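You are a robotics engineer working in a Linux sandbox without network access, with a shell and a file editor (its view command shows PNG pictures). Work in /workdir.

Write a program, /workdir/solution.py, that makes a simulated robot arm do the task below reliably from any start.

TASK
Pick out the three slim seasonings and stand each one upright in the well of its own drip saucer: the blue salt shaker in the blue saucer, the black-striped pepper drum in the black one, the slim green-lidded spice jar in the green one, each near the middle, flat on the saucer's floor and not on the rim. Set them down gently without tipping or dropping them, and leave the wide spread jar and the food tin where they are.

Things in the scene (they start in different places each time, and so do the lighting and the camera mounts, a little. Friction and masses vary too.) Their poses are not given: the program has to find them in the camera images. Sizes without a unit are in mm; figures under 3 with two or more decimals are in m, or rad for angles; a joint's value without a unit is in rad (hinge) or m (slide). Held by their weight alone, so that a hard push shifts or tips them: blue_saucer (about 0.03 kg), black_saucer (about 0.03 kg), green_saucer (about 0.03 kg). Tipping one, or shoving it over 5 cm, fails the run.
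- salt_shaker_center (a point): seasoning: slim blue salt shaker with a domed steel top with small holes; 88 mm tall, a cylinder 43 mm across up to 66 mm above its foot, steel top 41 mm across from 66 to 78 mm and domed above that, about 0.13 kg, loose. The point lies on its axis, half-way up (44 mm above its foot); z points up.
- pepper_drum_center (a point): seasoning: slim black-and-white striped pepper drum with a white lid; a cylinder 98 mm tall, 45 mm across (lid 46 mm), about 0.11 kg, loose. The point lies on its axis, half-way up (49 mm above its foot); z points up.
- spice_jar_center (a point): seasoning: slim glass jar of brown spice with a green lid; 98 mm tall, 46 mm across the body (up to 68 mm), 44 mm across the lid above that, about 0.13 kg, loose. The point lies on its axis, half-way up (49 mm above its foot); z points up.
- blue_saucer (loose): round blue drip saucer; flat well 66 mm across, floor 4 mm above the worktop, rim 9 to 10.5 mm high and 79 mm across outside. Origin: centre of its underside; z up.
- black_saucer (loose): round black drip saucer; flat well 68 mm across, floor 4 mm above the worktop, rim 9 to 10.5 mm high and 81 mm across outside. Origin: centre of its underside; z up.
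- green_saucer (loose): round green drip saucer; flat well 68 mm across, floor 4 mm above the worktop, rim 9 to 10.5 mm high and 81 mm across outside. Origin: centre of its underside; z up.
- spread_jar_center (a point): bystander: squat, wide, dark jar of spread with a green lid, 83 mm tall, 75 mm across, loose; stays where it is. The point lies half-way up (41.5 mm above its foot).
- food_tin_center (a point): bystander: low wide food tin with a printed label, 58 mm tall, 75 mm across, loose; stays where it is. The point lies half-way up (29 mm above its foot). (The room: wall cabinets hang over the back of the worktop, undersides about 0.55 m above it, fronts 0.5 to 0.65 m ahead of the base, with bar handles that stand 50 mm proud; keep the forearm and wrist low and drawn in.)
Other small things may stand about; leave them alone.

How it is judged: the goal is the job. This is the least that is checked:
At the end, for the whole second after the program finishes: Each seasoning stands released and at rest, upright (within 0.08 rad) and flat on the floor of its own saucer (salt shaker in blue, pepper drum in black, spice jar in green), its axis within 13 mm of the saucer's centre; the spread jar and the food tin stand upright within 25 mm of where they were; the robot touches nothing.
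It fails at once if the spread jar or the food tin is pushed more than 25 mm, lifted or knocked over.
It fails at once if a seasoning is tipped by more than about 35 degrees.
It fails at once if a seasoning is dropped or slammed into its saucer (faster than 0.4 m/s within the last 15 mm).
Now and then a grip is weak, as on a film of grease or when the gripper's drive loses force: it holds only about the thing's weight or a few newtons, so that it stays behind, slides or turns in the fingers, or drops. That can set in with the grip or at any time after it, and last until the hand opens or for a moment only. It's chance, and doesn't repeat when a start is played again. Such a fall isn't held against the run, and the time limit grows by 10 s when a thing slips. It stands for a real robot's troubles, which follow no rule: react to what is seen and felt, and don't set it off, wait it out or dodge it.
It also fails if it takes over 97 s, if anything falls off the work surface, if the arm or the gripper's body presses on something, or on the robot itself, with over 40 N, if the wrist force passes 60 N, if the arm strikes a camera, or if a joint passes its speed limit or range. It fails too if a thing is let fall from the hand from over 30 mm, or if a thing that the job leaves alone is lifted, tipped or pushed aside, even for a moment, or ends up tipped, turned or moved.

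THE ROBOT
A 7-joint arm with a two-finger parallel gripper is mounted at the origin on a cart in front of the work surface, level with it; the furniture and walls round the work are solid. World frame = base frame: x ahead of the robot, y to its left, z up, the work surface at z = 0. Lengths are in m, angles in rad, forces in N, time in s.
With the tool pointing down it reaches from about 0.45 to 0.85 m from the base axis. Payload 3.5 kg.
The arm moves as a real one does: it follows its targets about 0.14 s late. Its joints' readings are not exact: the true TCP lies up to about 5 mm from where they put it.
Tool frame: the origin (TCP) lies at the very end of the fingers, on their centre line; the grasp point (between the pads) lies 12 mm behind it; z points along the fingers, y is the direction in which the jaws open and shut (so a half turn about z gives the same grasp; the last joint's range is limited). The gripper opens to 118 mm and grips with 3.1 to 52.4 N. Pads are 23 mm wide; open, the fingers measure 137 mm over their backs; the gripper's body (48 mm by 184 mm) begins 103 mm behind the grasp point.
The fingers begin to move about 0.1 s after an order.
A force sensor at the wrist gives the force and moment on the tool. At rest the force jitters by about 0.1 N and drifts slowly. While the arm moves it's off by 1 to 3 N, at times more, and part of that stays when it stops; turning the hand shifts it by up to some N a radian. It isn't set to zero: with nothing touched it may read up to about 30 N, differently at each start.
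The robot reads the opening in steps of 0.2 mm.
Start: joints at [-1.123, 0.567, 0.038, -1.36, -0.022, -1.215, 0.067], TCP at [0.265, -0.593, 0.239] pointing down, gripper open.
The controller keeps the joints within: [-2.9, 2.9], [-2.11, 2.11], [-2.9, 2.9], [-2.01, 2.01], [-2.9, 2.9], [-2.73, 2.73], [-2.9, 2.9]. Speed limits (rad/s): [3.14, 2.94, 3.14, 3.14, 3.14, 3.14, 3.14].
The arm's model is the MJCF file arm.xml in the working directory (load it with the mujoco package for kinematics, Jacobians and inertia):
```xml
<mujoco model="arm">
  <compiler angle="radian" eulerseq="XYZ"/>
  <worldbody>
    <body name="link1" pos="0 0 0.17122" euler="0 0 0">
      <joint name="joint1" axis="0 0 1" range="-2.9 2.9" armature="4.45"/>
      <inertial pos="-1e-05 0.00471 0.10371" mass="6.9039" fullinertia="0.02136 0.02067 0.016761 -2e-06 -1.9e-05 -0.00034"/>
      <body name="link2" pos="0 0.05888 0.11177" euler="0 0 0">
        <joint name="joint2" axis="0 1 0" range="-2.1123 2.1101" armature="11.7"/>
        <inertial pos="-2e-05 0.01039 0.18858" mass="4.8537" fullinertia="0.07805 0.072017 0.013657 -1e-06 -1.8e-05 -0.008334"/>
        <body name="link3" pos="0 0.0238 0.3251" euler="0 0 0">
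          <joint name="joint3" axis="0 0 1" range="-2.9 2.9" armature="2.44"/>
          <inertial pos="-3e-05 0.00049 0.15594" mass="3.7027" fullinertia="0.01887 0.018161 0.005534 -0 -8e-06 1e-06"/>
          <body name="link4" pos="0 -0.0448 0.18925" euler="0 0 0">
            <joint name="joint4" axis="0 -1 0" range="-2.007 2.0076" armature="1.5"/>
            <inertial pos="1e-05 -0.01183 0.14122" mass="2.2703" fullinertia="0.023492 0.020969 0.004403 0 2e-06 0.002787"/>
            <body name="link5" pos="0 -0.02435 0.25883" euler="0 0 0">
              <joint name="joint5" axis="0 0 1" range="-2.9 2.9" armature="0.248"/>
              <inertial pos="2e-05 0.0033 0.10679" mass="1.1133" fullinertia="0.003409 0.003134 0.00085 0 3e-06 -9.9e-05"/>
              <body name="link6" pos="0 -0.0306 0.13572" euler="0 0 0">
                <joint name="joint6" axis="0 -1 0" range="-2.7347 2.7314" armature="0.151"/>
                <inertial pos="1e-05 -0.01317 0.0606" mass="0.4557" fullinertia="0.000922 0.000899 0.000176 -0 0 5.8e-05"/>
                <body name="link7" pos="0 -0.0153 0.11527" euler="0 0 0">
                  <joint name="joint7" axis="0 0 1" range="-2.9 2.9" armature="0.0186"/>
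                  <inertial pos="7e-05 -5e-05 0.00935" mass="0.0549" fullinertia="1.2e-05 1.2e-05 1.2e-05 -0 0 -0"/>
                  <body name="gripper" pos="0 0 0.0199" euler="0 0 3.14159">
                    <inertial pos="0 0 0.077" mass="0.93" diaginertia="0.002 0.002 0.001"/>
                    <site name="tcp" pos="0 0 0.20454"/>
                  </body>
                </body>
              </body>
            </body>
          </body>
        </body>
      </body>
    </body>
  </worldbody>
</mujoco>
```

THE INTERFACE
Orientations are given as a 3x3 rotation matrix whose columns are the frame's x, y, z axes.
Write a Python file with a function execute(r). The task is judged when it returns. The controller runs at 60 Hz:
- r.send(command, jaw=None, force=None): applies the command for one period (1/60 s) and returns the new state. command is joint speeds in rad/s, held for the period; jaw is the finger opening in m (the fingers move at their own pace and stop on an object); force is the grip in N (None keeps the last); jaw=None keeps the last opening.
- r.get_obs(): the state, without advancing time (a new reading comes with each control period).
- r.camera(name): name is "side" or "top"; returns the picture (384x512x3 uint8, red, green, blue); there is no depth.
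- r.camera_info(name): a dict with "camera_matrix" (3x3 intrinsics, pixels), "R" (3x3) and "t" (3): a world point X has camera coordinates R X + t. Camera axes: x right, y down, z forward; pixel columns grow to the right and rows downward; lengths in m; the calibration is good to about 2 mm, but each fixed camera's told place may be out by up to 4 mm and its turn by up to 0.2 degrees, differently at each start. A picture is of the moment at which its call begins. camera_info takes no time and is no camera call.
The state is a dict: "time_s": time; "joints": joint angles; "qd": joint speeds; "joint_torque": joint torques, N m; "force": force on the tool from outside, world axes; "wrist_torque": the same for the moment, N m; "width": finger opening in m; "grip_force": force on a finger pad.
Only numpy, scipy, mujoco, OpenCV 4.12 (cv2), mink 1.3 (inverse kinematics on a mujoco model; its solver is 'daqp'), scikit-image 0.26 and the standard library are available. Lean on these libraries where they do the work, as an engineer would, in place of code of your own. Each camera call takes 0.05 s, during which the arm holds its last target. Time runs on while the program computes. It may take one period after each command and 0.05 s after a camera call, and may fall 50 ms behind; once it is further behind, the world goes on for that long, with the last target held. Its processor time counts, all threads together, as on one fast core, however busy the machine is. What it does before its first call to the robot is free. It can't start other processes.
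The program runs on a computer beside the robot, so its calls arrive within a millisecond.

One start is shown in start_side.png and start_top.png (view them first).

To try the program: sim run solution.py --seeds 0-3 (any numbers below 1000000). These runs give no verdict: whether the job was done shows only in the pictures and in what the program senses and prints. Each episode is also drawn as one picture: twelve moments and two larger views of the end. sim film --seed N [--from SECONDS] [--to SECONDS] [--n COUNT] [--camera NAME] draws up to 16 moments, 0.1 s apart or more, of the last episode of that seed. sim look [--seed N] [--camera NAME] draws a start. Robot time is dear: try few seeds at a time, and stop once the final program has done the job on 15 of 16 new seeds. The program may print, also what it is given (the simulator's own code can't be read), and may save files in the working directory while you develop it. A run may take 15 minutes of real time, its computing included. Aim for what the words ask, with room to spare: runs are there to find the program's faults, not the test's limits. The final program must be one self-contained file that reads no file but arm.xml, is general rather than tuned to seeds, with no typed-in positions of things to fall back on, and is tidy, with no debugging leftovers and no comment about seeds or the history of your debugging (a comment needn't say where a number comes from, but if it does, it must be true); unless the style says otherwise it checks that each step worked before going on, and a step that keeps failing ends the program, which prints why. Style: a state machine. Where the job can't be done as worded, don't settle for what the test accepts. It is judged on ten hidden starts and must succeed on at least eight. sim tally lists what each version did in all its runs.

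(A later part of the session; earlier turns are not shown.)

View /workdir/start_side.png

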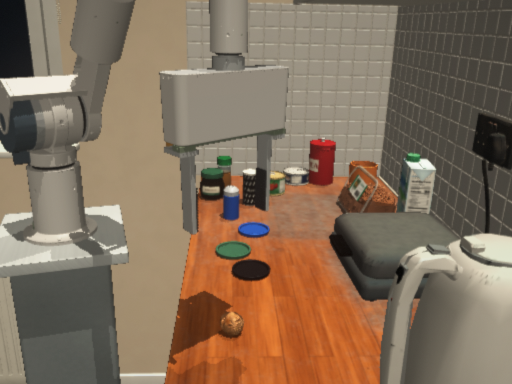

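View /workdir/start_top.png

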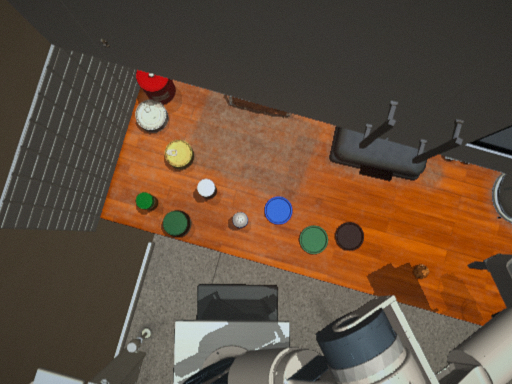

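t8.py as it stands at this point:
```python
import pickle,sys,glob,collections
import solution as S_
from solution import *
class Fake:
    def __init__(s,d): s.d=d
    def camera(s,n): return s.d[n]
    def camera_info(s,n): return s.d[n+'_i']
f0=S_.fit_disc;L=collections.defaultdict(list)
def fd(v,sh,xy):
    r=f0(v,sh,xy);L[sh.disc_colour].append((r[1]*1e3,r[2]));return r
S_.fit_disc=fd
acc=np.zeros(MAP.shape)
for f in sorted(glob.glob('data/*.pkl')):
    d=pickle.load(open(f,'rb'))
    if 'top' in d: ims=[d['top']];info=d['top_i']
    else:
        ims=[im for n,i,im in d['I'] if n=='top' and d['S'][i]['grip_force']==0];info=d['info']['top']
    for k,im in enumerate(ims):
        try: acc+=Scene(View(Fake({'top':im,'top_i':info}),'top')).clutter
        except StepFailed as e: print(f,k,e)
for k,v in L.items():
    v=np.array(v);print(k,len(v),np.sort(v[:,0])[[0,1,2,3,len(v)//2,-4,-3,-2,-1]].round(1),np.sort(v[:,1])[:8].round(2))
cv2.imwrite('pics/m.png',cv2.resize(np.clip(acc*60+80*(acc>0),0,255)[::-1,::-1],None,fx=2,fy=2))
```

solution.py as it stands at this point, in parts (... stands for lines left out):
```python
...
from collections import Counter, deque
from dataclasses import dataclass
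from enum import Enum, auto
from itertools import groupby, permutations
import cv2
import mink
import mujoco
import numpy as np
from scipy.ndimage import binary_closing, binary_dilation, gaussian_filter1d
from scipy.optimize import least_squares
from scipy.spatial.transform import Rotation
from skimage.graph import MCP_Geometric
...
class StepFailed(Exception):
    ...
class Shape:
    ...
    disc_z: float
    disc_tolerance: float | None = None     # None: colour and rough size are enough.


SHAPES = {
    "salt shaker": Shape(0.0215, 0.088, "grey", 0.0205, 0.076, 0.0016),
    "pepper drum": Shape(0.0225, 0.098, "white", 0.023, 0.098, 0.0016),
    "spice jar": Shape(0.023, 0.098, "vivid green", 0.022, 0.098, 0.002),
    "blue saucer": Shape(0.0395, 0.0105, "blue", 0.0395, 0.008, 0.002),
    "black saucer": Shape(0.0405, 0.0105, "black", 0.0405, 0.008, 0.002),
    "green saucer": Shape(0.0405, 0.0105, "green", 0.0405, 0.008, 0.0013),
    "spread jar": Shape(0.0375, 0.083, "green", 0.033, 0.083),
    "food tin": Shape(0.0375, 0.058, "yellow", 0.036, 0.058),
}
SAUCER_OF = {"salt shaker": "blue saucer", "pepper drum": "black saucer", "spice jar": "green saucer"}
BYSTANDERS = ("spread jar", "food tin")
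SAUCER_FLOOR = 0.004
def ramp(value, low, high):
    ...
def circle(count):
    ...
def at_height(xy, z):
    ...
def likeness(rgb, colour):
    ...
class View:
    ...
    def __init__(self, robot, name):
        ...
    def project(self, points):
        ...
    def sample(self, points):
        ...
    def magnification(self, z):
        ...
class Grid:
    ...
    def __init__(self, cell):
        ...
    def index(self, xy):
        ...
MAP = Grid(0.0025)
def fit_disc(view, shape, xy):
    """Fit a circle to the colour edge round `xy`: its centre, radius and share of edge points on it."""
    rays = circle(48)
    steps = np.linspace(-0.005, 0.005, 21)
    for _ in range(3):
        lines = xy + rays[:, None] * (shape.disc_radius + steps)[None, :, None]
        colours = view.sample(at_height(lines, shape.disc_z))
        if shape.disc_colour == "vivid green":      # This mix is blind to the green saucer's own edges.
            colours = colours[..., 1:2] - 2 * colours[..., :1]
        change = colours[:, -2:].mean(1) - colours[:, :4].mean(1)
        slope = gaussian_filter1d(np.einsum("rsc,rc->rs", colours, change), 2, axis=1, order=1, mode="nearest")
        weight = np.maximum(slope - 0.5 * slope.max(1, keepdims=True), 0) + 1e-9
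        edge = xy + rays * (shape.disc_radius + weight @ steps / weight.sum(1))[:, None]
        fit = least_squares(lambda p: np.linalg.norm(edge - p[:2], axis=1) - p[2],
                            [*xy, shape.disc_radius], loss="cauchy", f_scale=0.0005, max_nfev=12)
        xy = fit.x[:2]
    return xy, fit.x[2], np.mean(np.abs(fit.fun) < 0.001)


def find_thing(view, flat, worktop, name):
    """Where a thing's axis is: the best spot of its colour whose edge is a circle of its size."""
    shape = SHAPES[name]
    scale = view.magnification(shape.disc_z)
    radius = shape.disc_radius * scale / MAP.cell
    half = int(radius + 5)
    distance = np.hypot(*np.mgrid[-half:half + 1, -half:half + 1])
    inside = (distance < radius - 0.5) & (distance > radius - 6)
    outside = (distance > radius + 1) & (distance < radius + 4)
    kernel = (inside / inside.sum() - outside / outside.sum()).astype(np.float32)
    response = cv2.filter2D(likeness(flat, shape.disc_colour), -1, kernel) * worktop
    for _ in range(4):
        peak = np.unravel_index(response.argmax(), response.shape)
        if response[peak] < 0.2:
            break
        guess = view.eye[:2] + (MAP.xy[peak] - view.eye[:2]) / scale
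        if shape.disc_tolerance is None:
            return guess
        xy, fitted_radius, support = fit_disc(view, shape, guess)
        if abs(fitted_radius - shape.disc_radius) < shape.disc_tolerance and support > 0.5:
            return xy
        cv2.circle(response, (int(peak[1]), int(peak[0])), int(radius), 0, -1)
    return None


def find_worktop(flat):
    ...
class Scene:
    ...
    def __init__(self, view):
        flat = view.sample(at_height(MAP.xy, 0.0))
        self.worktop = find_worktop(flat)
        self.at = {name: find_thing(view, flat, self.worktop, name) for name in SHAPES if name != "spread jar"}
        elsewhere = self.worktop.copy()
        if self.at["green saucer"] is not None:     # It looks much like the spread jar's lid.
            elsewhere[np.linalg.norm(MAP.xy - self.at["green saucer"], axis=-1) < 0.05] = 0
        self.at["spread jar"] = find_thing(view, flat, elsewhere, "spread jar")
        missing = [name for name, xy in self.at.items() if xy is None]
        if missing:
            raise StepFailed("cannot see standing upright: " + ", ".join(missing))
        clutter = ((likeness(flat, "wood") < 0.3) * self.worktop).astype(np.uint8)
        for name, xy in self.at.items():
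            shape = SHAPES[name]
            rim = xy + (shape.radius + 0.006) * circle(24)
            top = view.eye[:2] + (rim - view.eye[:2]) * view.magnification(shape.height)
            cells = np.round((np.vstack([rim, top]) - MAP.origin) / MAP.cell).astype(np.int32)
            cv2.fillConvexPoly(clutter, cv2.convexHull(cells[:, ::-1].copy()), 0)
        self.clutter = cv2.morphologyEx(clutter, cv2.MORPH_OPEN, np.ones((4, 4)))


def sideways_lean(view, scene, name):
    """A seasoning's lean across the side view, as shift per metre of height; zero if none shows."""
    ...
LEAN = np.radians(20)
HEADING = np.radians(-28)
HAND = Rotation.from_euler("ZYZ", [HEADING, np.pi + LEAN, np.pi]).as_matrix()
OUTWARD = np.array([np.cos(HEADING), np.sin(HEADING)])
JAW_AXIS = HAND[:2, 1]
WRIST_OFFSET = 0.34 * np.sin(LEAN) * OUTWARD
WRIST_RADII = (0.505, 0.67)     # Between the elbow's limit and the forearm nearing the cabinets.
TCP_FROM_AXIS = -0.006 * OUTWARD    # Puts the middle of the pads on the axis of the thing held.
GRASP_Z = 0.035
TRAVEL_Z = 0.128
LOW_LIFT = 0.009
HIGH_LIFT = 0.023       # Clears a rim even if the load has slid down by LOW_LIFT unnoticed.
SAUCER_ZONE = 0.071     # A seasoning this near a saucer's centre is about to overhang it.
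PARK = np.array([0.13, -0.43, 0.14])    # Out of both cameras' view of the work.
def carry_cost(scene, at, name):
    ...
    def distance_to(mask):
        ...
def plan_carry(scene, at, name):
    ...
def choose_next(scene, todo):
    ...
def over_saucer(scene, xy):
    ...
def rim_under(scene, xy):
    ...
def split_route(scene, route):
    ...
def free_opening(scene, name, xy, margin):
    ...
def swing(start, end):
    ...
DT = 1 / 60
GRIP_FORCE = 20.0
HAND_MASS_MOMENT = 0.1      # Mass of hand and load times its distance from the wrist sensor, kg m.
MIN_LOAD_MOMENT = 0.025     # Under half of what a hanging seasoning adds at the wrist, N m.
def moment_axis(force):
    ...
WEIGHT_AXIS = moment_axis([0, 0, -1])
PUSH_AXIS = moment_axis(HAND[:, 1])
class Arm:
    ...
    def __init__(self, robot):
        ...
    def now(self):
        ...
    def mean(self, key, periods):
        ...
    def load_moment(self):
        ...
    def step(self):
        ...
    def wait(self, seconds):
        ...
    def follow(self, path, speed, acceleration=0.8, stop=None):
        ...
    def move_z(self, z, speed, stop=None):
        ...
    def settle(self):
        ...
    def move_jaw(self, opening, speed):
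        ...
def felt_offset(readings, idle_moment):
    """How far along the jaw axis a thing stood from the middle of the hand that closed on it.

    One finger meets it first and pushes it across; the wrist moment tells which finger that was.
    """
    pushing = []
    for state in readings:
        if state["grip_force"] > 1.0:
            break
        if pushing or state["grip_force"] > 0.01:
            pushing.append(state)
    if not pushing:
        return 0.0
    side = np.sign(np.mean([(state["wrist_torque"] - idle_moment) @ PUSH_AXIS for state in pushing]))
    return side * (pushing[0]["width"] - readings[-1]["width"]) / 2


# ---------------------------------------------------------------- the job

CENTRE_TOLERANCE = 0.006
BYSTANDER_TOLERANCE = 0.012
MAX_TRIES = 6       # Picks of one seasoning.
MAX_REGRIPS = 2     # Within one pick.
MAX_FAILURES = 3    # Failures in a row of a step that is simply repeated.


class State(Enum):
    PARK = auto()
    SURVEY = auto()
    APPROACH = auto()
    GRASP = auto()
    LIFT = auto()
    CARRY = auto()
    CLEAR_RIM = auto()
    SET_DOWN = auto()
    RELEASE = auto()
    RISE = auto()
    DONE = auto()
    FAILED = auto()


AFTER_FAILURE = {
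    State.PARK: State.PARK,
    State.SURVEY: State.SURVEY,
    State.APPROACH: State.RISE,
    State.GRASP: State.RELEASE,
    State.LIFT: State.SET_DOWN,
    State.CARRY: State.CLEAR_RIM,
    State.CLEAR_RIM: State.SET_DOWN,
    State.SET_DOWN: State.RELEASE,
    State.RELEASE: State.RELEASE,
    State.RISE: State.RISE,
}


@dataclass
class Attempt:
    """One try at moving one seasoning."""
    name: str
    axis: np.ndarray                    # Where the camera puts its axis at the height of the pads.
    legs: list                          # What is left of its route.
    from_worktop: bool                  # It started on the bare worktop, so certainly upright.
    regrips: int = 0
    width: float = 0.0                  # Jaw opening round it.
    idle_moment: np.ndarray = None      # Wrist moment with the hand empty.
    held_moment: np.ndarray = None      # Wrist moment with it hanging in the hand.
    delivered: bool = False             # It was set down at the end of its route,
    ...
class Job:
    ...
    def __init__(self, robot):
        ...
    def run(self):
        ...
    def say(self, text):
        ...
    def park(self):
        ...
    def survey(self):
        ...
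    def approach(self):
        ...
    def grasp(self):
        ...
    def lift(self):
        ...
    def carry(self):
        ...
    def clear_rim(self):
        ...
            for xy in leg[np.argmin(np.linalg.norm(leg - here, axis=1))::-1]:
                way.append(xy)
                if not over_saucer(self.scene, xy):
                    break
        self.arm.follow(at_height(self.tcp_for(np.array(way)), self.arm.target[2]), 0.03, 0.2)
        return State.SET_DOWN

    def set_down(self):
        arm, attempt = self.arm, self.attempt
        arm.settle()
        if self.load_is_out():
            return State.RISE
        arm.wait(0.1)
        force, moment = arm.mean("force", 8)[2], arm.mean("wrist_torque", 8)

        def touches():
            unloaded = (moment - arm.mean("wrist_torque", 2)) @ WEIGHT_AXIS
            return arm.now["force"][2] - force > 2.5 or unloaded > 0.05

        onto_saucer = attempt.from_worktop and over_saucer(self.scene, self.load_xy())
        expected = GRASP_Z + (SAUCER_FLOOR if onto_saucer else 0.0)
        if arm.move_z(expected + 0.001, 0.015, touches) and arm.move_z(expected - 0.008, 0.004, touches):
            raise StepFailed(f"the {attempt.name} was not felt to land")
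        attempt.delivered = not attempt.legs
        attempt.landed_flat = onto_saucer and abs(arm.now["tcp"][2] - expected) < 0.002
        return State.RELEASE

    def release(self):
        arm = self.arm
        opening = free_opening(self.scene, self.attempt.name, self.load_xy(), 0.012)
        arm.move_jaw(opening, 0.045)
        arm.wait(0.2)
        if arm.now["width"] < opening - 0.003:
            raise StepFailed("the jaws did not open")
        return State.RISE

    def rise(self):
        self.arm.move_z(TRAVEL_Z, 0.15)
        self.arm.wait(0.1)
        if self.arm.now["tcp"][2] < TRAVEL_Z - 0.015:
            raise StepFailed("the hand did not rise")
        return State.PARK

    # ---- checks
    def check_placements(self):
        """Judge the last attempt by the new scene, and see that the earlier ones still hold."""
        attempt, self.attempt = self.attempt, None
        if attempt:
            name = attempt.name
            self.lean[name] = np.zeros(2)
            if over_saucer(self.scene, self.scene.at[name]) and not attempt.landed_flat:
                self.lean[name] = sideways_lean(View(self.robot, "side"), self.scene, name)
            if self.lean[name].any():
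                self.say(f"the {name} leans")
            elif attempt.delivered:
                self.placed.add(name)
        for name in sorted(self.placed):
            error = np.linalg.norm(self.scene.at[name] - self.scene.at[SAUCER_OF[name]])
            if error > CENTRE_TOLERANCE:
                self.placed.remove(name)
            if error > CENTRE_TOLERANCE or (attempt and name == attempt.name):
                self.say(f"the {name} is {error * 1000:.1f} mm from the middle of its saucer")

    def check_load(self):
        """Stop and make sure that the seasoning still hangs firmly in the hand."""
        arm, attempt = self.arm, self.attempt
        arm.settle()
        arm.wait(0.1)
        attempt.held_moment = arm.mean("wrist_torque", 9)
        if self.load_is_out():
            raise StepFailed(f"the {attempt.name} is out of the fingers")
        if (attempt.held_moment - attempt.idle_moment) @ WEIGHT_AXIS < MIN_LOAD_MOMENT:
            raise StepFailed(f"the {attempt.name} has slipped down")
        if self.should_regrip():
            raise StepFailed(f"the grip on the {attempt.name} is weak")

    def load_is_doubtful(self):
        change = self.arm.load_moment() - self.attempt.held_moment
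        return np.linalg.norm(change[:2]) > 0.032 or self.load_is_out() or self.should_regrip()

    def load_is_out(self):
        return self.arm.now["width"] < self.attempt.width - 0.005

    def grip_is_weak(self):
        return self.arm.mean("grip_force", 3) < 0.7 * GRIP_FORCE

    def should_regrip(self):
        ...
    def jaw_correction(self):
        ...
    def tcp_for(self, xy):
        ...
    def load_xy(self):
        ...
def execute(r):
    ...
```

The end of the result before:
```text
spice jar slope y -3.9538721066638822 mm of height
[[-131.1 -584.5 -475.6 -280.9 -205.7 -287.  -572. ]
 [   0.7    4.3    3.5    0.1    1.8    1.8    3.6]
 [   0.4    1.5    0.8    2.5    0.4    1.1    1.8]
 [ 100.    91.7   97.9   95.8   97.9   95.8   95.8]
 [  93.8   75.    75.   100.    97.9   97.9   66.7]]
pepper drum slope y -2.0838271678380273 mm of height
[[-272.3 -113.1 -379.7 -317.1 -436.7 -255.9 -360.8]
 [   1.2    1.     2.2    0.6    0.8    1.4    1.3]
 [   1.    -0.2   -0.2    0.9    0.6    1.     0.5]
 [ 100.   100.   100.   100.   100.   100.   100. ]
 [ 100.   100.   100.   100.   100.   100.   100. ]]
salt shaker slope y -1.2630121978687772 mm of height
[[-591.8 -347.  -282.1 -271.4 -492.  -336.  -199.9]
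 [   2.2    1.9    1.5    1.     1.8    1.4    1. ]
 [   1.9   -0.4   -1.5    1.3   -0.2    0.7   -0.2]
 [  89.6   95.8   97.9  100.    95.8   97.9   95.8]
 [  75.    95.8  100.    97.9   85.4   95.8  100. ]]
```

```bash
cd /workdir; python - <<'E'
s=open('solution.py').read()
def rep(a,b):
    global s
    assert s.count(a)==1,a
    s=s.replace(a,b)
rep('"vivid green", 0.022, 0.098, 0.002','"vivid green", 0.022, 0.094, 0.0025')
rep('np.abs(fit.fun) < 0.001)','np.abs(fit.fun) < 0.0013)')
rep('support > 0.5:','support > 0.62:')
rep('''        self.clutter = cv2.morphologyEx(clutter, cv2.MORPH_OPEN, np.ones((4, 4)))
''','''        self.clutter = cv2.morphologyEx(clutter, cv2.MORPH_OPEN, np.ones((4, 4)))
        for name in SAUCER_OF:
            if self.clutter[np.linalg.norm(MAP.xy - self.at[name], axis=-1) < 0.04].any():
                raise StepFailed(f"the {name} lies on its side or something stands against it")
''')
open('solution.py','w').write(s)
E
python t8.py 2>/dev/null
(cat solution.py log.py inj.py; echo "FAULTS={0:('stop',0.05),1:('drop',0.052),2:('drop',0.066)}") > devB.py
sim run devB.py --seeds 0-1 | grep -v ' W ' | cut -c1-200
```

```text
data/run217755774.pkl 1 the salt shaker lies on its side or something stands against it
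grey 67 [20.1 20.1 20.1 20.1 20.4 20.8 20.8 20.8 23.5] [0.71 0.81 0.81 0.81 0.83 0.83 0.83 0.85]
white 66 [23.3 23.3 23.3 23.4 23.5 23.8 23.8 23.8 23.8] [0.98 1.   1.   1.   1.   1.   1.   1.  ]
vivid green 66 [21.9 21.9 21.9 21.9 22.3 23.  23.1 23.2 23.2] [0.62 0.62 0.65 0.71 0.77 0.77 0.81 0.81]
blue 66 [39.4 39.4 39.4 39.4 39.7 39.8 39.8 39.8 39.8] [0.92 0.98 0.98 0.98 0.98 0.98 1.   1.  ]
black 66 [40.1 40.1 40.1 40.2 40.3 40.8 40.8 40.8 40.8] [0.81 0.81 0.81 0.85 0.85 0.85 0.85 0.96]
green 66 [40.1 40.1 40.2 40.2 40.4 40.8 40.8 40.8 40.8] [0.85 0.88 0.92 0.92 0.92 0.92 0.94 0.94]
seed 0: ran (80.38 s, 1.52 s of it while the program computed)
  peaks (forces smoothed over 0.04 s; joint_speed as a share of its limit): {'wrist_N': 7.54, 'joint_speed': 0.31}
  printed:
       felt spice jar 3.0 legs [(0.009, 30), (0.023, 14)]
       INJECT ('stop', 0.05) spice jar 10.38 [ 0.02114019 -0.04482723]
     10.4 s  CARRY failed: injected
       contact z 0.3 False
       lid [ 25.3 -73.4] lean [0. 0.]
       felt spice jar 3.0 legs [(0.023, 14)]
       contact z 4.2 True
     30.5 s  the spice jar is 1.8 mm from the middle of its saucer
       lid [ 1.7 -0.4] lean [0. 0.]
     35.9 s  the grip on the salt shaker is weak, gripping again
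       felt salt shaker 3.1 legs [(0.009, 85), (0.023, 15)]
       felt salt shaker 3.1 legs [(0.009, 85), (0.023, 15)]
       INJECT ('drop', 0.052) salt shaker 43.75 [-0.00304028 -0.05164483]
     45.2 s  CARRY failed: the salt shaker has slipped down
       contact z 20.7 False
     49.2 s  the salt shaker is 3.5 mm from the middle of its saucer
       lid [ 0.3 -3.5] lean [0. 0.]
       felt pepper drum 2.6 legs [(0.009, 95), (0.023, 16)]
       INJECT ('drop', 0.066) pepper drum 60.47 [ 0.06385861 -0.01145811]
     61.1 s  CARRY failed: the pepper drum has slipped down
       contact z 20.1 False
       lid [ 73.7 -22.4] lean [0. 0.]
       felt pepper drum 2.6 legs [(0.023, 16)]
       contact z 4.1 True
     79.0 s  the pepper drum is 1.3 mm from the middle of its saucer
       lid [ 0.7 -1.1] lean [0. 0.]
     79.0 s  all three seasonings stand in their saucers
    data/run218044241.pkl
seed 1: ran (92.73 s, 1.58 s of it while the program computed)
  peaks (forces smoothed over 0.04 s; joint_speed as a share of its limit): {'wrist_N': 6.97, 'joint_speed': 0.31}
  printed:
      6.7 s  the grip on the salt shaker is weak, gripping again
       felt salt shaker 4.1 legs [(0.009, 61), (0.023, 14)]
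       felt salt shaker 4.1 legs [(0.009, 61), (0.023, 14)]
       INJECT ('stop', 0.05) salt shaker 13.40 [ 0.00139566 -0.04837641]
     13.4 s  CARRY failed: injected
       contact z 0.7 False
       lid [  6.1 -75.8] lean [0. 0.]
       felt salt shaker 4.1 legs [(0.023, 14)]
       contact z 4.3 True
     32.2 s  the salt shaker is 2.3 mm from the middle of its saucer
       lid [ 1.7 -1.6] lean [0. 0.]
       felt spice jar 3.6 legs [(0.009, 61), (0.023, 16)]
       INJECT ('drop', 0.052) spice jar 42.39 [ 0.03731849 -0.0332946 ]
     43.0 s  CARRY failed: the spice jar has slipped down
       contact z 12.1 False
     48.8 s  the spice jar is 6.1 mm from the middle of its saucer
       lid [6.  1.1] lean [0. 0.]
       felt pepper drum 2.9 legs [(0.009, 38), (0.023, 14)]
       contact z 4.4 True
     64.1 s  the pepper drum is 2.8 mm from the middle of its saucer
       lid [ 1.1 -2.5] lean [0. 0.]
     68.5 s  the grip on the spice jar is weak, gripping again
       felt spice jar 3.6 legs [(0.023, 2)]
       felt spice jar 3.6 legs [(0.023, 2)]
       INJECT ('drop', 0.066) spice jar 71.03 [0.00597227 0.00113429]
     71.8 s  CARRY failed: the spice jar has slipped down
     75.9 s  SET_DOWN failed: the spice jar was not felt to land
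       lid [12.2 -1.3] lean [0. 0.]
       felt spice jar 3.6 legs [(0.023, 3)]
       contact z 0.2 False
     91.4 s  the spice jar is 2.0 mm from the middle of its saucer
       lid [-0.5 -1.9] lean [0. 0.]
     91.4 s  all three seasonings stand in their saucers
    data/run218071422.pkl
seed 0 drawn, picture: /workdir/pics/film_31_0.png
seed 1 drawn, picture: /workdir/pics/film_31_1.png
2 run
```

```bash
cd /workdir; python - <<'E'
s=open('solution.py').read()
def rep(a,b):
    global s
    assert s.count(a)==1,a
    s=s.replace(a,b)
rep('support > 0.62:','support > 0.55:')
rep('''        for name in SAUCER_OF:
            if self.clutter[np.linalg.norm(MAP.xy - self.at[name], axis=-1) < 0.04].any():
                raise StepFailed(f"the {name} lies on its side or something stands against it")
''','')
rep('CENTRE_TOLERANCE = 0.006','CENTRE_TOLERANCE = 0.007\nTOPPLED_DISTANCE = 0.055    # A top found this far from where it was let go has fallen there.')
a=s.index('    def set_down(self):');b=s.index('    def release(self):')
s=s[:a]+'''    def set_down(self):
        """Lower the load until something else bears its weight."""
        arm, attempt = self.arm, self.attempt
        arm.settle()
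        if self.load_is_out():
            return State.RISE
        arm.wait(0.1)
        force, moment = arm.mean("force", 8)[2], arm.mean("wrist_torque", 8)

        def touches():
            unloaded = (moment - arm.mean("wrist_torque", 2)) @ WEIGHT_AXIS
            return arm.now["force"][2] - force > 2.5 or unloaded > 0.05

        onto_saucer = attempt.from_worktop and rim_under(self.scene, self.load_xy()) is not None
        expected = GRASP_Z + (SAUCER_FLOOR if onto_saucer else 0.0)
        while self.load_hangs():
            if arm.target[2] < expected - 0.0075:
                raise StepFailed(f"the {attempt.name} was not felt to land")
            if arm.target[2] > expected + 0.0015 and arm.move_z(expected + 0.001, 0.015, touches):
                arm.move_z(expected - 0.008, 0.004, touches)
            elif arm.target[2] <= expected + 0.0015:
                arm.move_z(expected - 0.008, 0.004, touches)
            arm.wait(0.15)
        attempt.delivered = not attempt.legs
        attempt.landed_flat = onto_saucer and abs(arm.now["tcp"][2] - expected) < 0.002
        return State.RELEASE

'''+s[b:]
rep('''            if arm.target[2] > expected + 0.0015 and arm.move_z(expected + 0.001, 0.015, touches):
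                arm.move_z(expected - 0.008, 0.004, touches)
            elif arm.target[2] <= expected + 0.0015:
                arm.move_z(expected - 0.008, 0.004, touches)
            arm.wait(0.15)
''','''            if arm.move_z(min(arm.target[2], expected + 0.001), 0.015, touches):
                arm.move_z(expected - 0.008, 0.004, touches)
            arm.wait(0.15)
''')
rep('''        while self.load_hangs():
            if arm.target[2] < expected - 0.0075:
''','''        deadline = arm.now["time_s"] + 6.0
        while self.load_hangs():
            if arm.target[2] < expected - 0.007 or arm.now["time_s"] > deadline:
''')
rep('''        if (attempt.held_moment - attempt.idle_moment) @ WEIGHT_AXIS < MIN_LOAD_MOMENT:
''','''        if not self.load_hangs():
''')
rep('''    def load_is_out(self):''','''    def load_hangs(self):
        return (self.arm.mean("wrist_torque", 8) - self.attempt.idle_moment) @ WEIGHT_AXIS > MIN_LOAD_MOMENT

    def load_is_out(self):''')
rep('''        attempt, self.attempt = self.attempt, None
        if attempt:
            name = attempt.name
''','''        attempt = self.attempt
        if attempt:
            name = attempt.name
            if np.linalg.norm(self.scene.at[name] - attempt.left_at) > TOPPLED_DISTANCE:
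                raise StepFailed(f"the {name} has fallen over")
''')
rep('''    def rise(self):
''','''    def rise(self):
        self.attempt.left_at = self.load_xy()
''')
rep("    delivered: bool = False ","    left_at: np.ndarray = None          # Where the hand parted from it.\n    delivered: bool = False ")
rep('''        for name in sorted(self.placed):''','''        for name in sorted(self.placed):''')
open('solution.py','w').write(s)
E
cat solution.py; python -m pyflakes solution.py; awk 'length>120' solution.py
```

```text
"""Stand the three seasonings in their drip saucers.

The top camera finds the things. Each seasoning is gripped from above and carried just over the
worktop, round whatever stands in the way, so that it lands on its foot if it slips. The first
touch of a finger shows how far the camera and the arm disagree, the wrist moment shows whether
the load is still there, and a fresh look confirms every placement.
"""
from collections import Counter, deque
from dataclasses import dataclass
from enum import Enum, auto
from itertools import groupby, permutations

import cv2
import mink
import mujoco
import numpy as np
from scipy.ndimage import binary_closing, binary_dilation, gaussian_filter1d
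from scipy.optimize import least_squares
from scipy.spatial.transform import Rotation
from skimage.graph import MCP_Geometric

cv2.setNumThreads(1)


class StepFailed(Exception):
    """A step did not work; the message says why."""


# ---------------------------------------------------------------- the things

@dataclass(frozen=True)
class Shape:
    """An upright round thing, and the disc that it shows to the top camera."""
    radius: float
    height: float
    disc_colour: str
    disc_radius: float
    disc_z: float
    disc_tolerance: float | None = None     # None: colour and rough size are enough.


SHAPES = {
    "salt shaker": Shape(0.0215, 0.088, "grey", 0.0205, 0.076, 0.0016),
    "pepper drum": Shape(0.0225, 0.098, "white", 0.023, 0.098, 0.0016),
    "spice jar": Shape(0.023, 0.098, "vivid green", 0.022, 0.094, 0.0025),
    "blue saucer": Shape(0.0395, 0.0105, "blue", 0.0395, 0.008, 0.002),
    "black saucer": Shape(0.0405, 0.0105, "black", 0.0405, 0.008, 0.002),
    "green saucer": Shape(0.0405, 0.0105, "green", 0.0405, 0.008, 0.0013),
    "spread jar": Shape(0.0375, 0.083, "green", 0.033, 0.083),
    "food tin": Shape(0.0375, 0.058, "yellow", 0.036, 0.058),
}
SAUCER_OF = {"salt shaker": "blue saucer", "pepper drum": "black saucer", "spice jar": "green saucer"}
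BYSTANDERS = ("spread jar", "food tin")
SAUCER_FLOOR = 0.004


# ---------------------------------------------------------------- seeing

def ramp(value, low, high):
    """0 at `low`, 1 at `high`, linear in between."""
    return np.clip((value - low) / (high - low), 0.0, 1.0)


def circle(count):
    angles = np.linspace(0, 2 * np.pi, count, endpoint=False)
    return np.column_stack([np.cos(angles), np.sin(angles)])


def at_height(xy, z):
    return np.concatenate([xy, np.full(np.shape(xy)[:-1] + (1,), z)], axis=-1)


def likeness(rgb, colour):
    """How well each pixel matches a named colour, from 0 to 1, in light or in shade."""
    r, g, b = (rgb[..., i].astype(np.float32) + 1 for i in range(3))
    value = np.maximum(np.maximum(r, g), b)
    if colour == "green":
        return ramp(1 - r / g, 0.1, 0.3) * ramp(1 - b / g, 0.05, 0.2)
    if colour == "vivid green":
        return ramp(1 - r / g, 0.55, 0.7) * ramp(1 - b / g, 0.3, 0.45)
    if colour == "blue":
        return ramp(1 - r / b, 0.25, 0.5) * ramp(1 - g / b, 0.05, 0.2)
    if colour == "yellow":
        return ramp(g / r, 0.72, 0.8) * ramp(1 - b / r, 0.15, 0.28) * ramp(r / g, 0.8, 0.9)
    if colour == "wood":
        return ramp((r - g) / (r + 25), 0.08, 0.16) * ramp((r - b) / (r + 25), 0.15, 0.25)
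    neutral = ramp((value - np.minimum(np.minimum(r, g), b)) / (value + 15), 0.32, 0.18)
    if colour == "black":
        return neutral * ramp(value, 150, 110)
    if colour == "grey":
        return neutral * ramp(value, 35, 60)
    return neutral * ramp(value, 40, 200)


class View:
    """One picture with its calibration."""

    def __init__(self, robot, name):
        info = robot.camera_info(name)
        rotation, shift = np.asarray(info["R"]), np.asarray(info["t"])
        self.projection = np.asarray(info["camera_matrix"]) @ np.column_stack([rotation, shift])
        self.eye = -rotation.T @ shift
        self.image = robot.camera(name)

    def project(self, points):
        p = points @ self.projection[:, :3].T + self.projection[:, 3]
        return p[..., :2] / p[..., 2:]

    def sample(self, points):
        """Colours seen at a two-dimensional array of world points."""
        pixels = self.project(points).astype(np.float32)
        return cv2.remap(self.image, pixels, None, cv2.INTER_LINEAR).astype(np.float32)

    def magnification(self, z):
        """Scale, about the point below the camera, from height z down to the worktop."""
        return self.eye[2] / (self.eye[2] - z)


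class Grid:
    """A map of the worktop plane within the arm's reach."""

    def __init__(self, cell):
        self.cell = cell
        self.origin = np.array([0.15, -0.7])
        self.shape = (round(0.7 / cell), round(1.3 / cell))
        self.xy = self.origin + cell * np.stack(np.indices(self.shape), axis=-1)

    def index(self, xy):
        return tuple(np.round((xy - self.origin) / self.cell).astype(int))


MAP = Grid(0.0025)


def fit_disc(view, shape, xy):
    """Fit a circle to the colour edge round `xy`: its centre, radius and share of edge points on it."""
    rays = circle(48)
    steps = np.linspace(-0.005, 0.005, 21)
    for _ in range(3):
        lines = xy + rays[:, None] * (shape.disc_radius + steps)[None, :, None]
        colours = view.sample(at_height(lines, shape.disc_z))
        if shape.disc_colour == "vivid green":      # This mix is blind to the green saucer's own edges.
            colours = colours[..., 1:2] - 2 * colours[..., :1]
        change = colours[:, -2:].mean(1) - colours[:, :4].mean(1)
        slope = gaussian_filter1d(np.einsum("rsc,rc->rs", colours, change), 2, axis=1, order=1, mode="nearest")
        weight = np.maximum(slope - 0.5 * slope.max(1, keepdims=True), 0) + 1e-9
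        edge = xy + rays * (shape.disc_radius + weight @ steps / weight.sum(1))[:, None]
        fit = least_squares(lambda p: np.linalg.norm(edge - p[:2], axis=1) - p[2],
                            [*xy, shape.disc_radius], loss="cauchy", f_scale=0.0005, max_nfev=12)
        xy = fit.x[:2]
    return xy, fit.x[2], np.mean(np.abs(fit.fun) < 0.0013)


def find_thing(view, flat, worktop, name):
    """Where a thing's axis is: the best spot of its colour whose edge is a circle of its size."""
    shape = SHAPES[name]
    scale = view.magnification(shape.disc_z)
    radius = shape.disc_radius * scale / MAP.cell
    half = int(radius + 5)
    distance = np.hypot(*np.mgrid[-half:half + 1, -half:half + 1])
    inside = (distance < radius - 0.5) & (distance > radius - 6)
    outside = (distance > radius + 1) & (distance < radius + 4)
    kernel = (inside / inside.sum() - outside / outside.sum()).astype(np.float32)
    response = cv2.filter2D(likeness(flat, shape.disc_colour), -1, kernel) * worktop
    for _ in range(4):
        peak = np.unravel_index(response.argmax(), response.shape)
        if response[peak] < 0.2:
            break
        guess = view.eye[:2] + (MAP.xy[peak] - view.eye[:2]) / scale
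        if shape.disc_tolerance is None:
            return guess
        xy, fitted_radius, support = fit_disc(view, shape, guess)
        if abs(fitted_radius - shape.disc_radius) < shape.disc_tolerance and support > 0.55:
            return xy
        cv2.circle(response, (int(peak[1]), int(peak[0])), int(radius), 0, -1)
    return None


def find_worktop(flat):
    """The worktop's outline: the hull of the largest stretch of richly coloured wood."""
    hsv = cv2.cvtColor(flat.astype(np.uint8), cv2.COLOR_RGB2HSV)
    wood = cv2.morphologyEx(cv2.inRange(hsv, (4, 135, 30), (17, 255, 255)), cv2.MORPH_OPEN, np.ones((3, 3)))
    outlines, _ = cv2.findContours(wood, cv2.RETR_EXTERNAL, cv2.CHAIN_APPROX_SIMPLE)
    if not outlines:
        raise StepFailed("the top camera does not show the worktop")
    hull = cv2.convexHull(max(outlines, key=cv2.contourArea))
    return cv2.fillConvexPoly(np.zeros(MAP.shape, np.uint8), hull, 1)


class Scene:
    """What one top picture shows: the named things, the worktop, and any other clutter on it."""

    def __init__(self, view):
        flat = view.sample(at_height(MAP.xy, 0.0))
        self.worktop = find_worktop(flat)
        self.at = {name: find_thing(view, flat, self.worktop, name) for name in SHAPES if name != "spread jar"}
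        elsewhere = self.worktop.copy()
        if self.at["green saucer"] is not None:     # It looks much like the spread jar's lid.
            elsewhere[np.linalg.norm(MAP.xy - self.at["green saucer"], axis=-1) < 0.05] = 0
        self.at["spread jar"] = find_thing(view, flat, elsewhere, "spread jar")
        missing = [name for name, xy in self.at.items() if xy is None]
        if missing:
            raise StepFailed("cannot see standing upright: " + ", ".join(missing))
        clutter = ((likeness(flat, "wood") < 0.3) * self.worktop).astype(np.uint8)
        for name, xy in self.at.items():
            shape = SHAPES[name]
            rim = xy + (shape.radius + 0.006) * circle(24)
            top = view.eye[:2] + (rim - view.eye[:2]) * view.magnification(shape.height)
            cells = np.round((np.vstack([rim, top]) - MAP.origin) / MAP.cell).astype(np.int32)
            cv2.fillConvexPoly(clutter, cv2.convexHull(cells[:, ::-1].copy()), 0)
        self.clutter = cv2.morphologyEx(clutter, cv2.MORPH_OPEN, np.ones((4, 4)))


def sideways_lean(view, scene, name):
    """A seasoning's lean across the side view, as shift per metre of height; zero if none shows."""
    shape, xy = SHAPES[name], scene.at[name]
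    sight = (xy - view.eye[:2]) / np.linalg.norm(xy - view.eye[:2])
    across = np.array([sight[1], -sight[0]])
    heights = np.linspace(0.016, shape.disc_z, 40)
    offsets = np.arange(-0.012, 0.0121, 0.001)
    slopes = np.linspace(-0.3, 0.3, 31)
    sides = np.array([-1, 1]) * shape.radius
    lateral = (slopes[:, None, None, None] * (heights - shape.disc_z)[:, None, None]
               + offsets[:, None] + sides)
    z = np.broadcast_to(heights[:, None, None], lateral.shape)
    points = np.concatenate([xy + lateral[..., None] * across, z[..., None]], axis=-1).reshape(len(slopes), -1, 3)
    pace = np.append(0.002 * across, 0)
    contrast = np.sqrt(view.sample(points + pace)) - np.sqrt(view.sample(points - pace))
    contrast = contrast.reshape(lateral.shape + (3,))

    # Stretches of the outline that nearer things hide say nothing about this one.
    outline = points.reshape(lateral.shape + (3,))[len(slopes) // 2, :, len(offsets) // 2]
    for other, centre in scene.at.items():
        share = (centre - view.eye[:2]) @ sight / np.linalg.norm(xy - view.eye[:2])
        if other != name and share < 1:
            passing = view.eye + share * (outline - view.eye)
            hidden = ((np.linalg.norm(passing[..., :2] - centre, axis=-1) < SHAPES[other].radius + 0.008)
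                      & (passing[..., 2] < SHAPES[other].height + 0.014))
            contrast *= ~hidden[:, None, :, None]

    # Averaging along short stretches keeps straight edges and cancels printed patterns.
    stretches = contrast.reshape(len(slopes), 5, -1, len(offsets), 2, 3).mean(axis=2)
    score = np.sqrt(np.linalg.norm(stretches, axis=-1)).sum(axis=(1, 3)).max(axis=1)
    best = np.argmax(score)
    if abs(slopes[best]) < 0.09 or score[best] < 1.04 * score[abs(slopes) < 0.03].max():
        return np.zeros(2)
    return slopes[best] * across


# ---------------------------------------------------------------- planning

# The things stand too near the base for a vertical hand, so it leans outward about its jaw axis.
# Leaning ahead and to the right keeps it off the left wall. It keeps this one orientation
# throughout: what it holds stays upright, and the camera's error is the same at pick and place.
LEAN = np.radians(20)
HEADING = np.radians(-28)
HAND = Rotation.from_euler("ZYZ", [HEADING, np.pi + LEAN, np.pi]).as_matrix()
OUTWARD = np.array([np.cos(HEADING), np.sin(HEADING)])
JAW_AXIS = HAND[:2, 1]
WRIST_OFFSET = 0.34 * np.sin(LEAN) * OUTWARD
WRIST_RADII = (0.505, 0.67)     # Between the elbow's limit and the forearm nearing the cabinets.

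TCP_FROM_AXIS = -0.006 * OUTWARD    # Puts the middle of the pads on the axis of the thing held.
GRASP_Z = 0.035
TRAVEL_Z = 0.128
LOW_LIFT = 0.009
HIGH_LIFT = 0.023       # Clears a rim even if the load has slid down by LOW_LIFT unnoticed.
SAUCER_ZONE = 0.071     # A seasoning this near a saucer's centre is about to overhang it.
PARK = np.array([0.13, -0.43, 0.14])    # Out of both cameras' view of the work.


def carry_cost(scene, at, name):
    """Cost map for carrying `name` just above the worktop with the other things standing `at`."""
    xy = MAP.xy[::2, ::2]

    def distance_to(mask):
        return cv2.distanceTransform(1 - mask[::2, ::2], cv2.DIST_L2, 5) * 2 * MAP.cell

    gap = distance_to(scene.clutter) - 0.045
    cost = 1 + 20 * ramp(distance_to(1 - scene.worktop), 0.045, 0.015)
    footprint = [(np.zeros(2), SHAPES[name].radius)]
    footprint += [(side * 0.03 * JAW_AXIS + lean * OUTWARD, 0.013) for side in (-1, 1) for lean in (-0.005, 0.014)]
    for other, centre in at.items():
        if other in SAUCER_OF.values() and other != SAUCER_OF[name]:
            cost += 8 * ramp(np.linalg.norm(xy - centre, axis=-1), SAUCER_ZONE + 0.008, SAUCER_ZONE)
        elif other not in (name, SAUCER_OF[name]):
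            for offset, radius in footprint:
                apart = np.linalg.norm(xy + offset - centre, axis=-1)
                gap = np.minimum(gap, apart - radius - SHAPES[other].radius)
    wrist = np.linalg.norm(xy + WRIST_OFFSET, axis=-1)
    cost += 3 * ramp(wrist, WRIST_RADII[1] - 0.05, WRIST_RADII[1])
    cost += 30 * ramp(gap, 0.035, 0.005) ** 2
    barred = (gap < 0.005) | (wrist < WRIST_RADII[0]) | (wrist > WRIST_RADII[1] + 0.02)
    cost[barred & (np.linalg.norm(xy - at[name], axis=-1) > 0.012)] = np.inf
    return cost


def plan_carry(scene, at, name):
    """The cheapest low route from a seasoning to its saucer, and its cost."""
    start, goal = at[name], at[SAUCER_OF[name]]
    cells = [tuple(np.array(MAP.index(xy)) // 2) for xy in (start, goal)]
    search = MCP_Geometric(carry_cost(scene, at, name))
    cost = search.find_costs(cells[:1], cells[1:])[0][cells[1]]
    if not np.isfinite(cost):
        return None, np.inf
    route = MAP.xy[::2, ::2][tuple(np.array(search.traceback(cells[1])).T)]
    route = gaussian_filter1d(route, 3, axis=0, mode="nearest")
    return np.vstack([start, route[1:-1], goal]), cost


def choose_next(scene, todo):
    """The seasoning to move first so that all the routes are as free as can be, and its route."""
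    plans = {}
    totals = {}
    for order in permutations(todo):
        totals[order] = 0
        for i, name in enumerate(order):
            key = name, frozenset(order[:i])
            if key not in plans:
                at = scene.at | {moved: scene.at[SAUCER_OF[moved]] for moved in order[:i]}
                plans[key] = plan_carry(scene, at, name)
            totals[order] += plans[key][1]
    best = min(totals, key=totals.get)
    if not np.isfinite(totals[best]):
< truncated lines 325-435 >
...eed, acceleration=0.8, stop=None):
        """Run along a path, turning the hand to HAND. Returns what is left of it when `stop()` comes true."""
        path = np.vstack([self.target, path])
        along = np.r_[0, np.cumsum(np.linalg.norm(np.diff(path, axis=0), axis=1))]
        turn = Rotation.from_matrix(self.rotation @ HAND.T).as_rotvec()
        done, pace = 0.0, 0.0
        while done < along[-1]:
            pace = min(speed, pace + acceleration * DT, np.sqrt(2 * acceleration * (along[-1] - done)))
            done = min(done + pace * DT, along[-1])
            self.target = np.array([np.interp(done, along, column) for column in path.T])
            self.rotation = Rotation.from_rotvec(turn * (1 - done / along[-1])).as_matrix() @ HAND
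            self.step()
            if stop and stop():
                return path[along >= done]
        return path[:0]

    def move_z(self, z, speed, stop=None):
        """Move straight up or down; returns False, halted where it is, if `stop()` came true."""
        if len(self.follow([[*self.target[:2], z]], speed, stop=stop)):
            self.target[2] = self.now["tcp"][2]
            return False
        return True

    def settle(self):
        """Wait for the arm to come to rest on its target."""
        for _ in range(120):
            self.step()
            speed = np.linalg.norm(self.mean("velocity", 2))
            if speed < 0.003 and np.linalg.norm(self.now["tcp"] - self.target) < 0.0025:
                return
        raise StepFailed("the arm did not reach its target")

    def move_jaw(self, opening, speed):
        """Ramp the jaws to an opening; returns the readings on the way."""
        start = self.now["width"]
        readings = []
        for self.jaw in np.linspace(start, opening, int(abs(opening - start) / (speed * DT)) + 2):
            self.step()
            readings.append(self.now)
        return readings


def felt_offset(readings, idle_moment):
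    """How far along the jaw axis a thing stood from the middle of the hand that closed on it.

    One finger meets it first and pushes it across; the wrist moment tells which finger that was.
    """
    pushing = []
    for state in readings:
        if state["grip_force"] > 1.0:
            break
        if pushing or state["grip_force"] > 0.01:
            pushing.append(state)
    if not pushing:
        return 0.0
    side = np.sign(np.mean([(state["wrist_torque"] - idle_moment) @ PUSH_AXIS for state in pushing]))
    return side * (pushing[0]["width"] - readings[-1]["width"]) / 2


# ---------------------------------------------------------------- the job

CENTRE_TOLERANCE = 0.007
TOPPLED_DISTANCE = 0.055    # A top found this far from where it was let go has fallen there.
BYSTANDER_TOLERANCE = 0.012
MAX_TRIES = 6       # Picks of one seasoning.
MAX_REGRIPS = 2     # Within one pick.
MAX_FAILURES = 3    # Failures in a row of a step that is simply repeated.


class State(Enum):
    PARK = auto()
    SURVEY = auto()
    APPROACH = auto()
    GRASP = auto()
    LIFT = auto()
    CARRY = auto()
    CLEAR_RIM = auto()
    SET_DOWN = auto()
    RELEASE = auto()
    RISE = auto()
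    DONE = auto()
    FAILED = auto()


AFTER_FAILURE = {
    State.PARK: State.PARK,
    State.SURVEY: State.SURVEY,
    State.APPROACH: State.RISE,
    State.GRASP: State.RELEASE,
    State.LIFT: State.SET_DOWN,
    State.CARRY: State.CLEAR_RIM,
    State.CLEAR_RIM: State.SET_DOWN,
    State.SET_DOWN: State.RELEASE,
    State.RELEASE: State.RELEASE,
    State.RISE: State.RISE,
}


@dataclass
class Attempt:
    """One try at moving one seasoning."""
    name: str
    axis: np.ndarray                    # Where the camera puts its axis at the height of the pads.
    legs: list                          # What is left of its route.
    from_worktop: bool                  # It started on the bare worktop, so certainly upright.
    regrips: int = 0
    width: float = 0.0                  # Jaw opening round it.
    idle_moment: np.ndarray = None      # Wrist moment with the hand empty.
    held_moment: np.ndarray = None      # Wrist moment with it hanging in the hand.
    left_at: np.ndarray = None          # Where the hand parted from it.
    delivered: bool = False             # It was set down at the end of its route,
    landed_flat: bool = False           # and met the saucer's floor at the expected height.


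class Job:
    """The state machine. Each state is the method of its name and returns the next state."""

    def __init__(self, robot):
        self.robot = robot
        self.arm = Arm(robot)
        self.first_scene = self.scene = self.attempt = None
        self.placed = set()
        self.tries = Counter()
        self.lean = {name: np.zeros(2) for name in SAUCER_OF}
        self.arm_minus_camera = {}      # Along the jaw axis, as felt at each seasoning's first pick.

    def run(self):
        state, failures = State.PARK, 0
        while state not in (State.DONE, State.FAILED):
            try:
                state, failures = getattr(self, state.name.lower())(), 0
            except StepFailed as why:
                self.say(f"{state.name} failed: {why}")
                failures += 1
                state = AFTER_FAILURE[state] if failures < MAX_FAILURES else State.FAILED
        self.say("all three seasonings stand in their saucers" if state is State.DONE else "giving up")

    def say(self, text):
        print(f"{self.robot.get_obs()['time_s']:5.1f} s  {text}")

    # ---- states

    def park(self):
        # From the start pose the way is straight in and down, clear of the cabinets.
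        self.arm.follow(swing(self.arm.target, PARK) if self.attempt else [PARK], 0.5, 1.0)
        self.arm.settle()
        return State.SURVEY

    def survey(self):
        self.scene = Scene(View(self.robot, "top"))
        self.first_scene = self.first_scene or self.scene
        for name in BYSTANDERS:
            if np.linalg.norm(self.scene.at[name] - self.first_scene.at[name]) > BYSTANDER_TOLERANCE:
                raise StepFailed(f"the {name} has moved")
        self.check_placements()
        todo = [name for name in SAUCER_OF if name not in self.placed]
        if not todo:
            return State.DONE
        name, route = choose_next(self.scene, todo)
        if self.tries[name] == MAX_TRIES:
            self.say(f"the {name} is not in its saucer after {MAX_TRIES} tries")
            return State.FAILED
        self.tries[name] += 1

        # A leaning seasoning is gripped where its body is and steered by where its foot is.
        top, lean = self.scene.at[name], self.lean[name]
        axis = top - lean * (SHAPES[name].disc_z - GRASP_Z - 0.02)
        foot = top - lean * SHAPES[name].disc_z
        route = route + np.linspace(axis - top, axis - foot, len(route))
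        self.attempt = Attempt(name, axis, split_route(self.scene, route), not over_saucer(self.scene, top))
        return State.APPROACH

    def approach(self):
        arm, attempt = self.arm, self.attempt
        arm.jaw = free_opening(self.scene, attempt.name, attempt.axis, 0.017)
        arm.follow(swing(arm.target, np.append(self.tcp_for(attempt.axis), TRAVEL_Z)), 0.5, 1.0)
        arm.settle()
        idle = arm.mean("force", 4)[2]
        if not arm.move_z(GRASP_Z, 0.13, stop=lambda: arm.mean("force", 2)[2] - idle > 7):
            raise StepFailed(f"the fingers met something above the {attempt.name}")
        arm.settle()
        return State.GRASP

    def grasp(self):
        arm, attempt = self.arm, self.attempt
        diameter = 2 * SHAPES[attempt.name].radius
        arm.wait(0.2)
        attempt.idle_moment = arm.mean("wrist_torque", 12)
        readings = arm.move_jaw(diameter - 0.008, 0.028)
        arm.jaw = 0.0
        arm.wait(0.15)
        attempt.width = arm.now["width"]
        if abs(attempt.width - diameter) > 0.004:
            raise StepFailed(f"the jaws closed to {attempt.width * 1000:.0f} mm on the {attempt.name}")
        if attempt.name not in self.arm_minus_camera:
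            offset = self.jaw_correction() + felt_offset(readings, attempt.idle_moment)
            self.arm_minus_camera[attempt.name] = offset
        if not self.grip_is_weak():
            return State.LIFT
        if attempt.regrips == MAX_REGRIPS:
            raise StepFailed(f"the grip on the {attempt.name} stays weak")
        self.say(f"the grip on the {attempt.name} is weak, gripping again")
        attempt.regrips += 1
        arm.move_jaw(diameter + 0.012, 0.045)
        arm.wait(0.2)
        return State.GRASP

    def lift(self):
        """Go to the next leg's height, ending on a downward move so that a load left standing weighs nothing."""
        z = GRASP_Z + self.attempt.legs[0][0]
        self.arm.move_z(z + 0.002, 0.05)
        self.arm.wait(0.1)
        self.arm.move_z(z, 0.05)
        self.check_load()
        return State.CARRY

    def carry(self):
        arm, attempt = self.arm, self.attempt
        lift, leg = attempt.legs[0]
        path = at_height(self.tcp_for(leg), GRASP_Z + lift)
        while len(path):
            path = arm.follow(path, 0.13, 0.3, stop=self.load_is_doubtful)
            if len(path):
                self.check_load()
        attempt.legs.pop(0)
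        if attempt.legs:
            return State.LIFT
        self.check_load()
        return State.SET_DOWN

    def clear_rim(self):
        """A load that has slipped onto a rim would topple if let go: slide it into the well, or back out."""
        attempt, here = self.attempt, self.load_xy()
        saucer = rim_under(self.scene, here)
        if not saucer or not attempt.legs or self.load_is_out():
            return State.SET_DOWN
        if np.linalg.norm(here - self.scene.at[saucer]) < SHAPES[saucer].radius:
            way = [self.scene.at[saucer]]
            if saucer == SAUCER_OF[attempt.name]:
                attempt.legs = []
        else:
            leg = attempt.legs[0][1]
            way = []
            for xy in leg[np.argmin(np.linalg.norm(leg - here, axis=1))::-1]:
                way.append(xy)
                if not over_saucer(self.scene, xy):
                    break
        self.arm.follow(at_height(self.tcp_for(np.array(way)), self.arm.target[2]), 0.03, 0.2)
        return State.SET_DOWN

    def set_down(self):
        """Lower the load until something else bears its weight."""
        arm, attempt = self.arm, self.attempt
        arm.settle()
        if self.load_is_out():
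            return State.RISE
        arm.wait(0.1)
        force, moment = arm.mean("force", 8)[2], arm.mean("wrist_torque", 8)

        def touches():
            unloaded = (moment - arm.mean("wrist_torque", 2)) @ WEIGHT_AXIS
            return arm.now["force"][2] - force > 2.5 or unloaded > 0.05

        onto_saucer = attempt.from_worktop and rim_under(self.scene, self.load_xy()) is not None
        expected = GRASP_Z + (SAUCER_FLOOR if onto_saucer else 0.0)
        deadline = arm.now["time_s"] + 6.0
        while self.load_hangs():
            if arm.target[2] < expected - 0.007 or arm.now["time_s"] > deadline:
                raise StepFailed(f"the {attempt.name} was not felt to land")
            if arm.move_z(min(arm.target[2], expected + 0.001), 0.015, touches):
                arm.move_z(expected - 0.008, 0.004, touches)
            arm.wait(0.15)
        attempt.delivered = not attempt.legs
        attempt.landed_flat = onto_saucer and abs(arm.now["tcp"][2] - expected) < 0.002
        return State.RELEASE

    def release(self):
        arm = self.arm
        opening = free_opening(self.scene, self.attempt.name, self.load_xy(), 0.012)
        arm.move_jaw(opening, 0.045)
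        arm.wait(0.2)
        if arm.now["width"] < opening - 0.003:
            raise StepFailed("the jaws did not open")
        return State.RISE

    def rise(self):
        self.attempt.left_at = self.load_xy()
        self.arm.move_z(TRAVEL_Z, 0.15)
        self.arm.wait(0.1)
        if self.arm.now["tcp"][2] < TRAVEL_Z - 0.015:
            raise StepFailed("the hand did not rise")
        return State.PARK

    # ---- checks

    def check_placements(self):
        """Judge the last attempt by the new scene, and see that the earlier ones still hold."""
        attempt = self.attempt
        if attempt:
            name = attempt.name
            if np.linalg.norm(self.scene.at[name] - attempt.left_at) > TOPPLED_DISTANCE:
                raise StepFailed(f"the {name} has fallen over")
            self.lean[name] = np.zeros(2)
            if over_saucer(self.scene, self.scene.at[name]) and not attempt.landed_flat:
                self.lean[name] = sideways_lean(View(self.robot, "side"), self.scene, name)
            if self.lean[name].any():
                self.say(f"the {name} leans")
            elif attempt.delivered:
                self.placed.add(name)
        for name in sorted(self.placed):
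            error = np.linalg.norm(self.scene.at[name] - self.scene.at[SAUCER_OF[name]])
            if error > CENTRE_TOLERANCE:
                self.placed.remove(name)
            if error > CENTRE_TOLERANCE or (attempt and name == attempt.name):
                self.say(f"the {name} is {error * 1000:.1f} mm from the middle of its saucer")

    def check_load(self):
        """Stop and make sure that the seasoning still hangs firmly in the hand."""
        arm, attempt = self.arm, self.attempt
        arm.settle()
        arm.wait(0.1)
        attempt.held_moment = arm.mean("wrist_torque", 9)
        if self.load_is_out():
            raise StepFailed(f"the {attempt.name} is out of the fingers")
        if not self.load_hangs():
            raise StepFailed(f"the {attempt.name} has slipped down")
        if self.should_regrip():
            raise StepFailed(f"the grip on the {attempt.name} is weak")

    def load_is_doubtful(self):
        change = self.arm.load_moment() - self.attempt.held_moment
        return np.linalg.norm(change[:2]) > 0.032 or self.load_is_out() or self.should_regrip()

    def load_hangs(self):
        return (self.arm.mean("wrist_torque", 8) - self.attempt.idle_moment) @ WEIGHT_AXIS > MIN_LOAD_MOMENT

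    def load_is_out(self):
        return self.arm.now["width"] < self.attempt.width - 0.005

    def grip_is_weak(self):
        return self.arm.mean("grip_force", 3) < 0.7 * GRIP_FORCE

    def should_regrip(self):
        """A weak grip is renewed, but only where there is flat worktop to stand the load on."""
        return self.grip_is_weak() and not rim_under(self.scene, self.load_xy())

    # ---- from the camera's coordinates to the arm's and back

    def jaw_correction(self):
        felt = self.arm_minus_camera
        return felt.get(self.attempt.name, np.mean(list(felt.values())) if felt else 0.0)

    def tcp_for(self, xy):
        return xy + TCP_FROM_AXIS + self.jaw_correction() * JAW_AXIS

    def load_xy(self):
        return self.arm.target[:2] - self.tcp_for(np.zeros(2))


def execute(r):
    Job(r).run()
```

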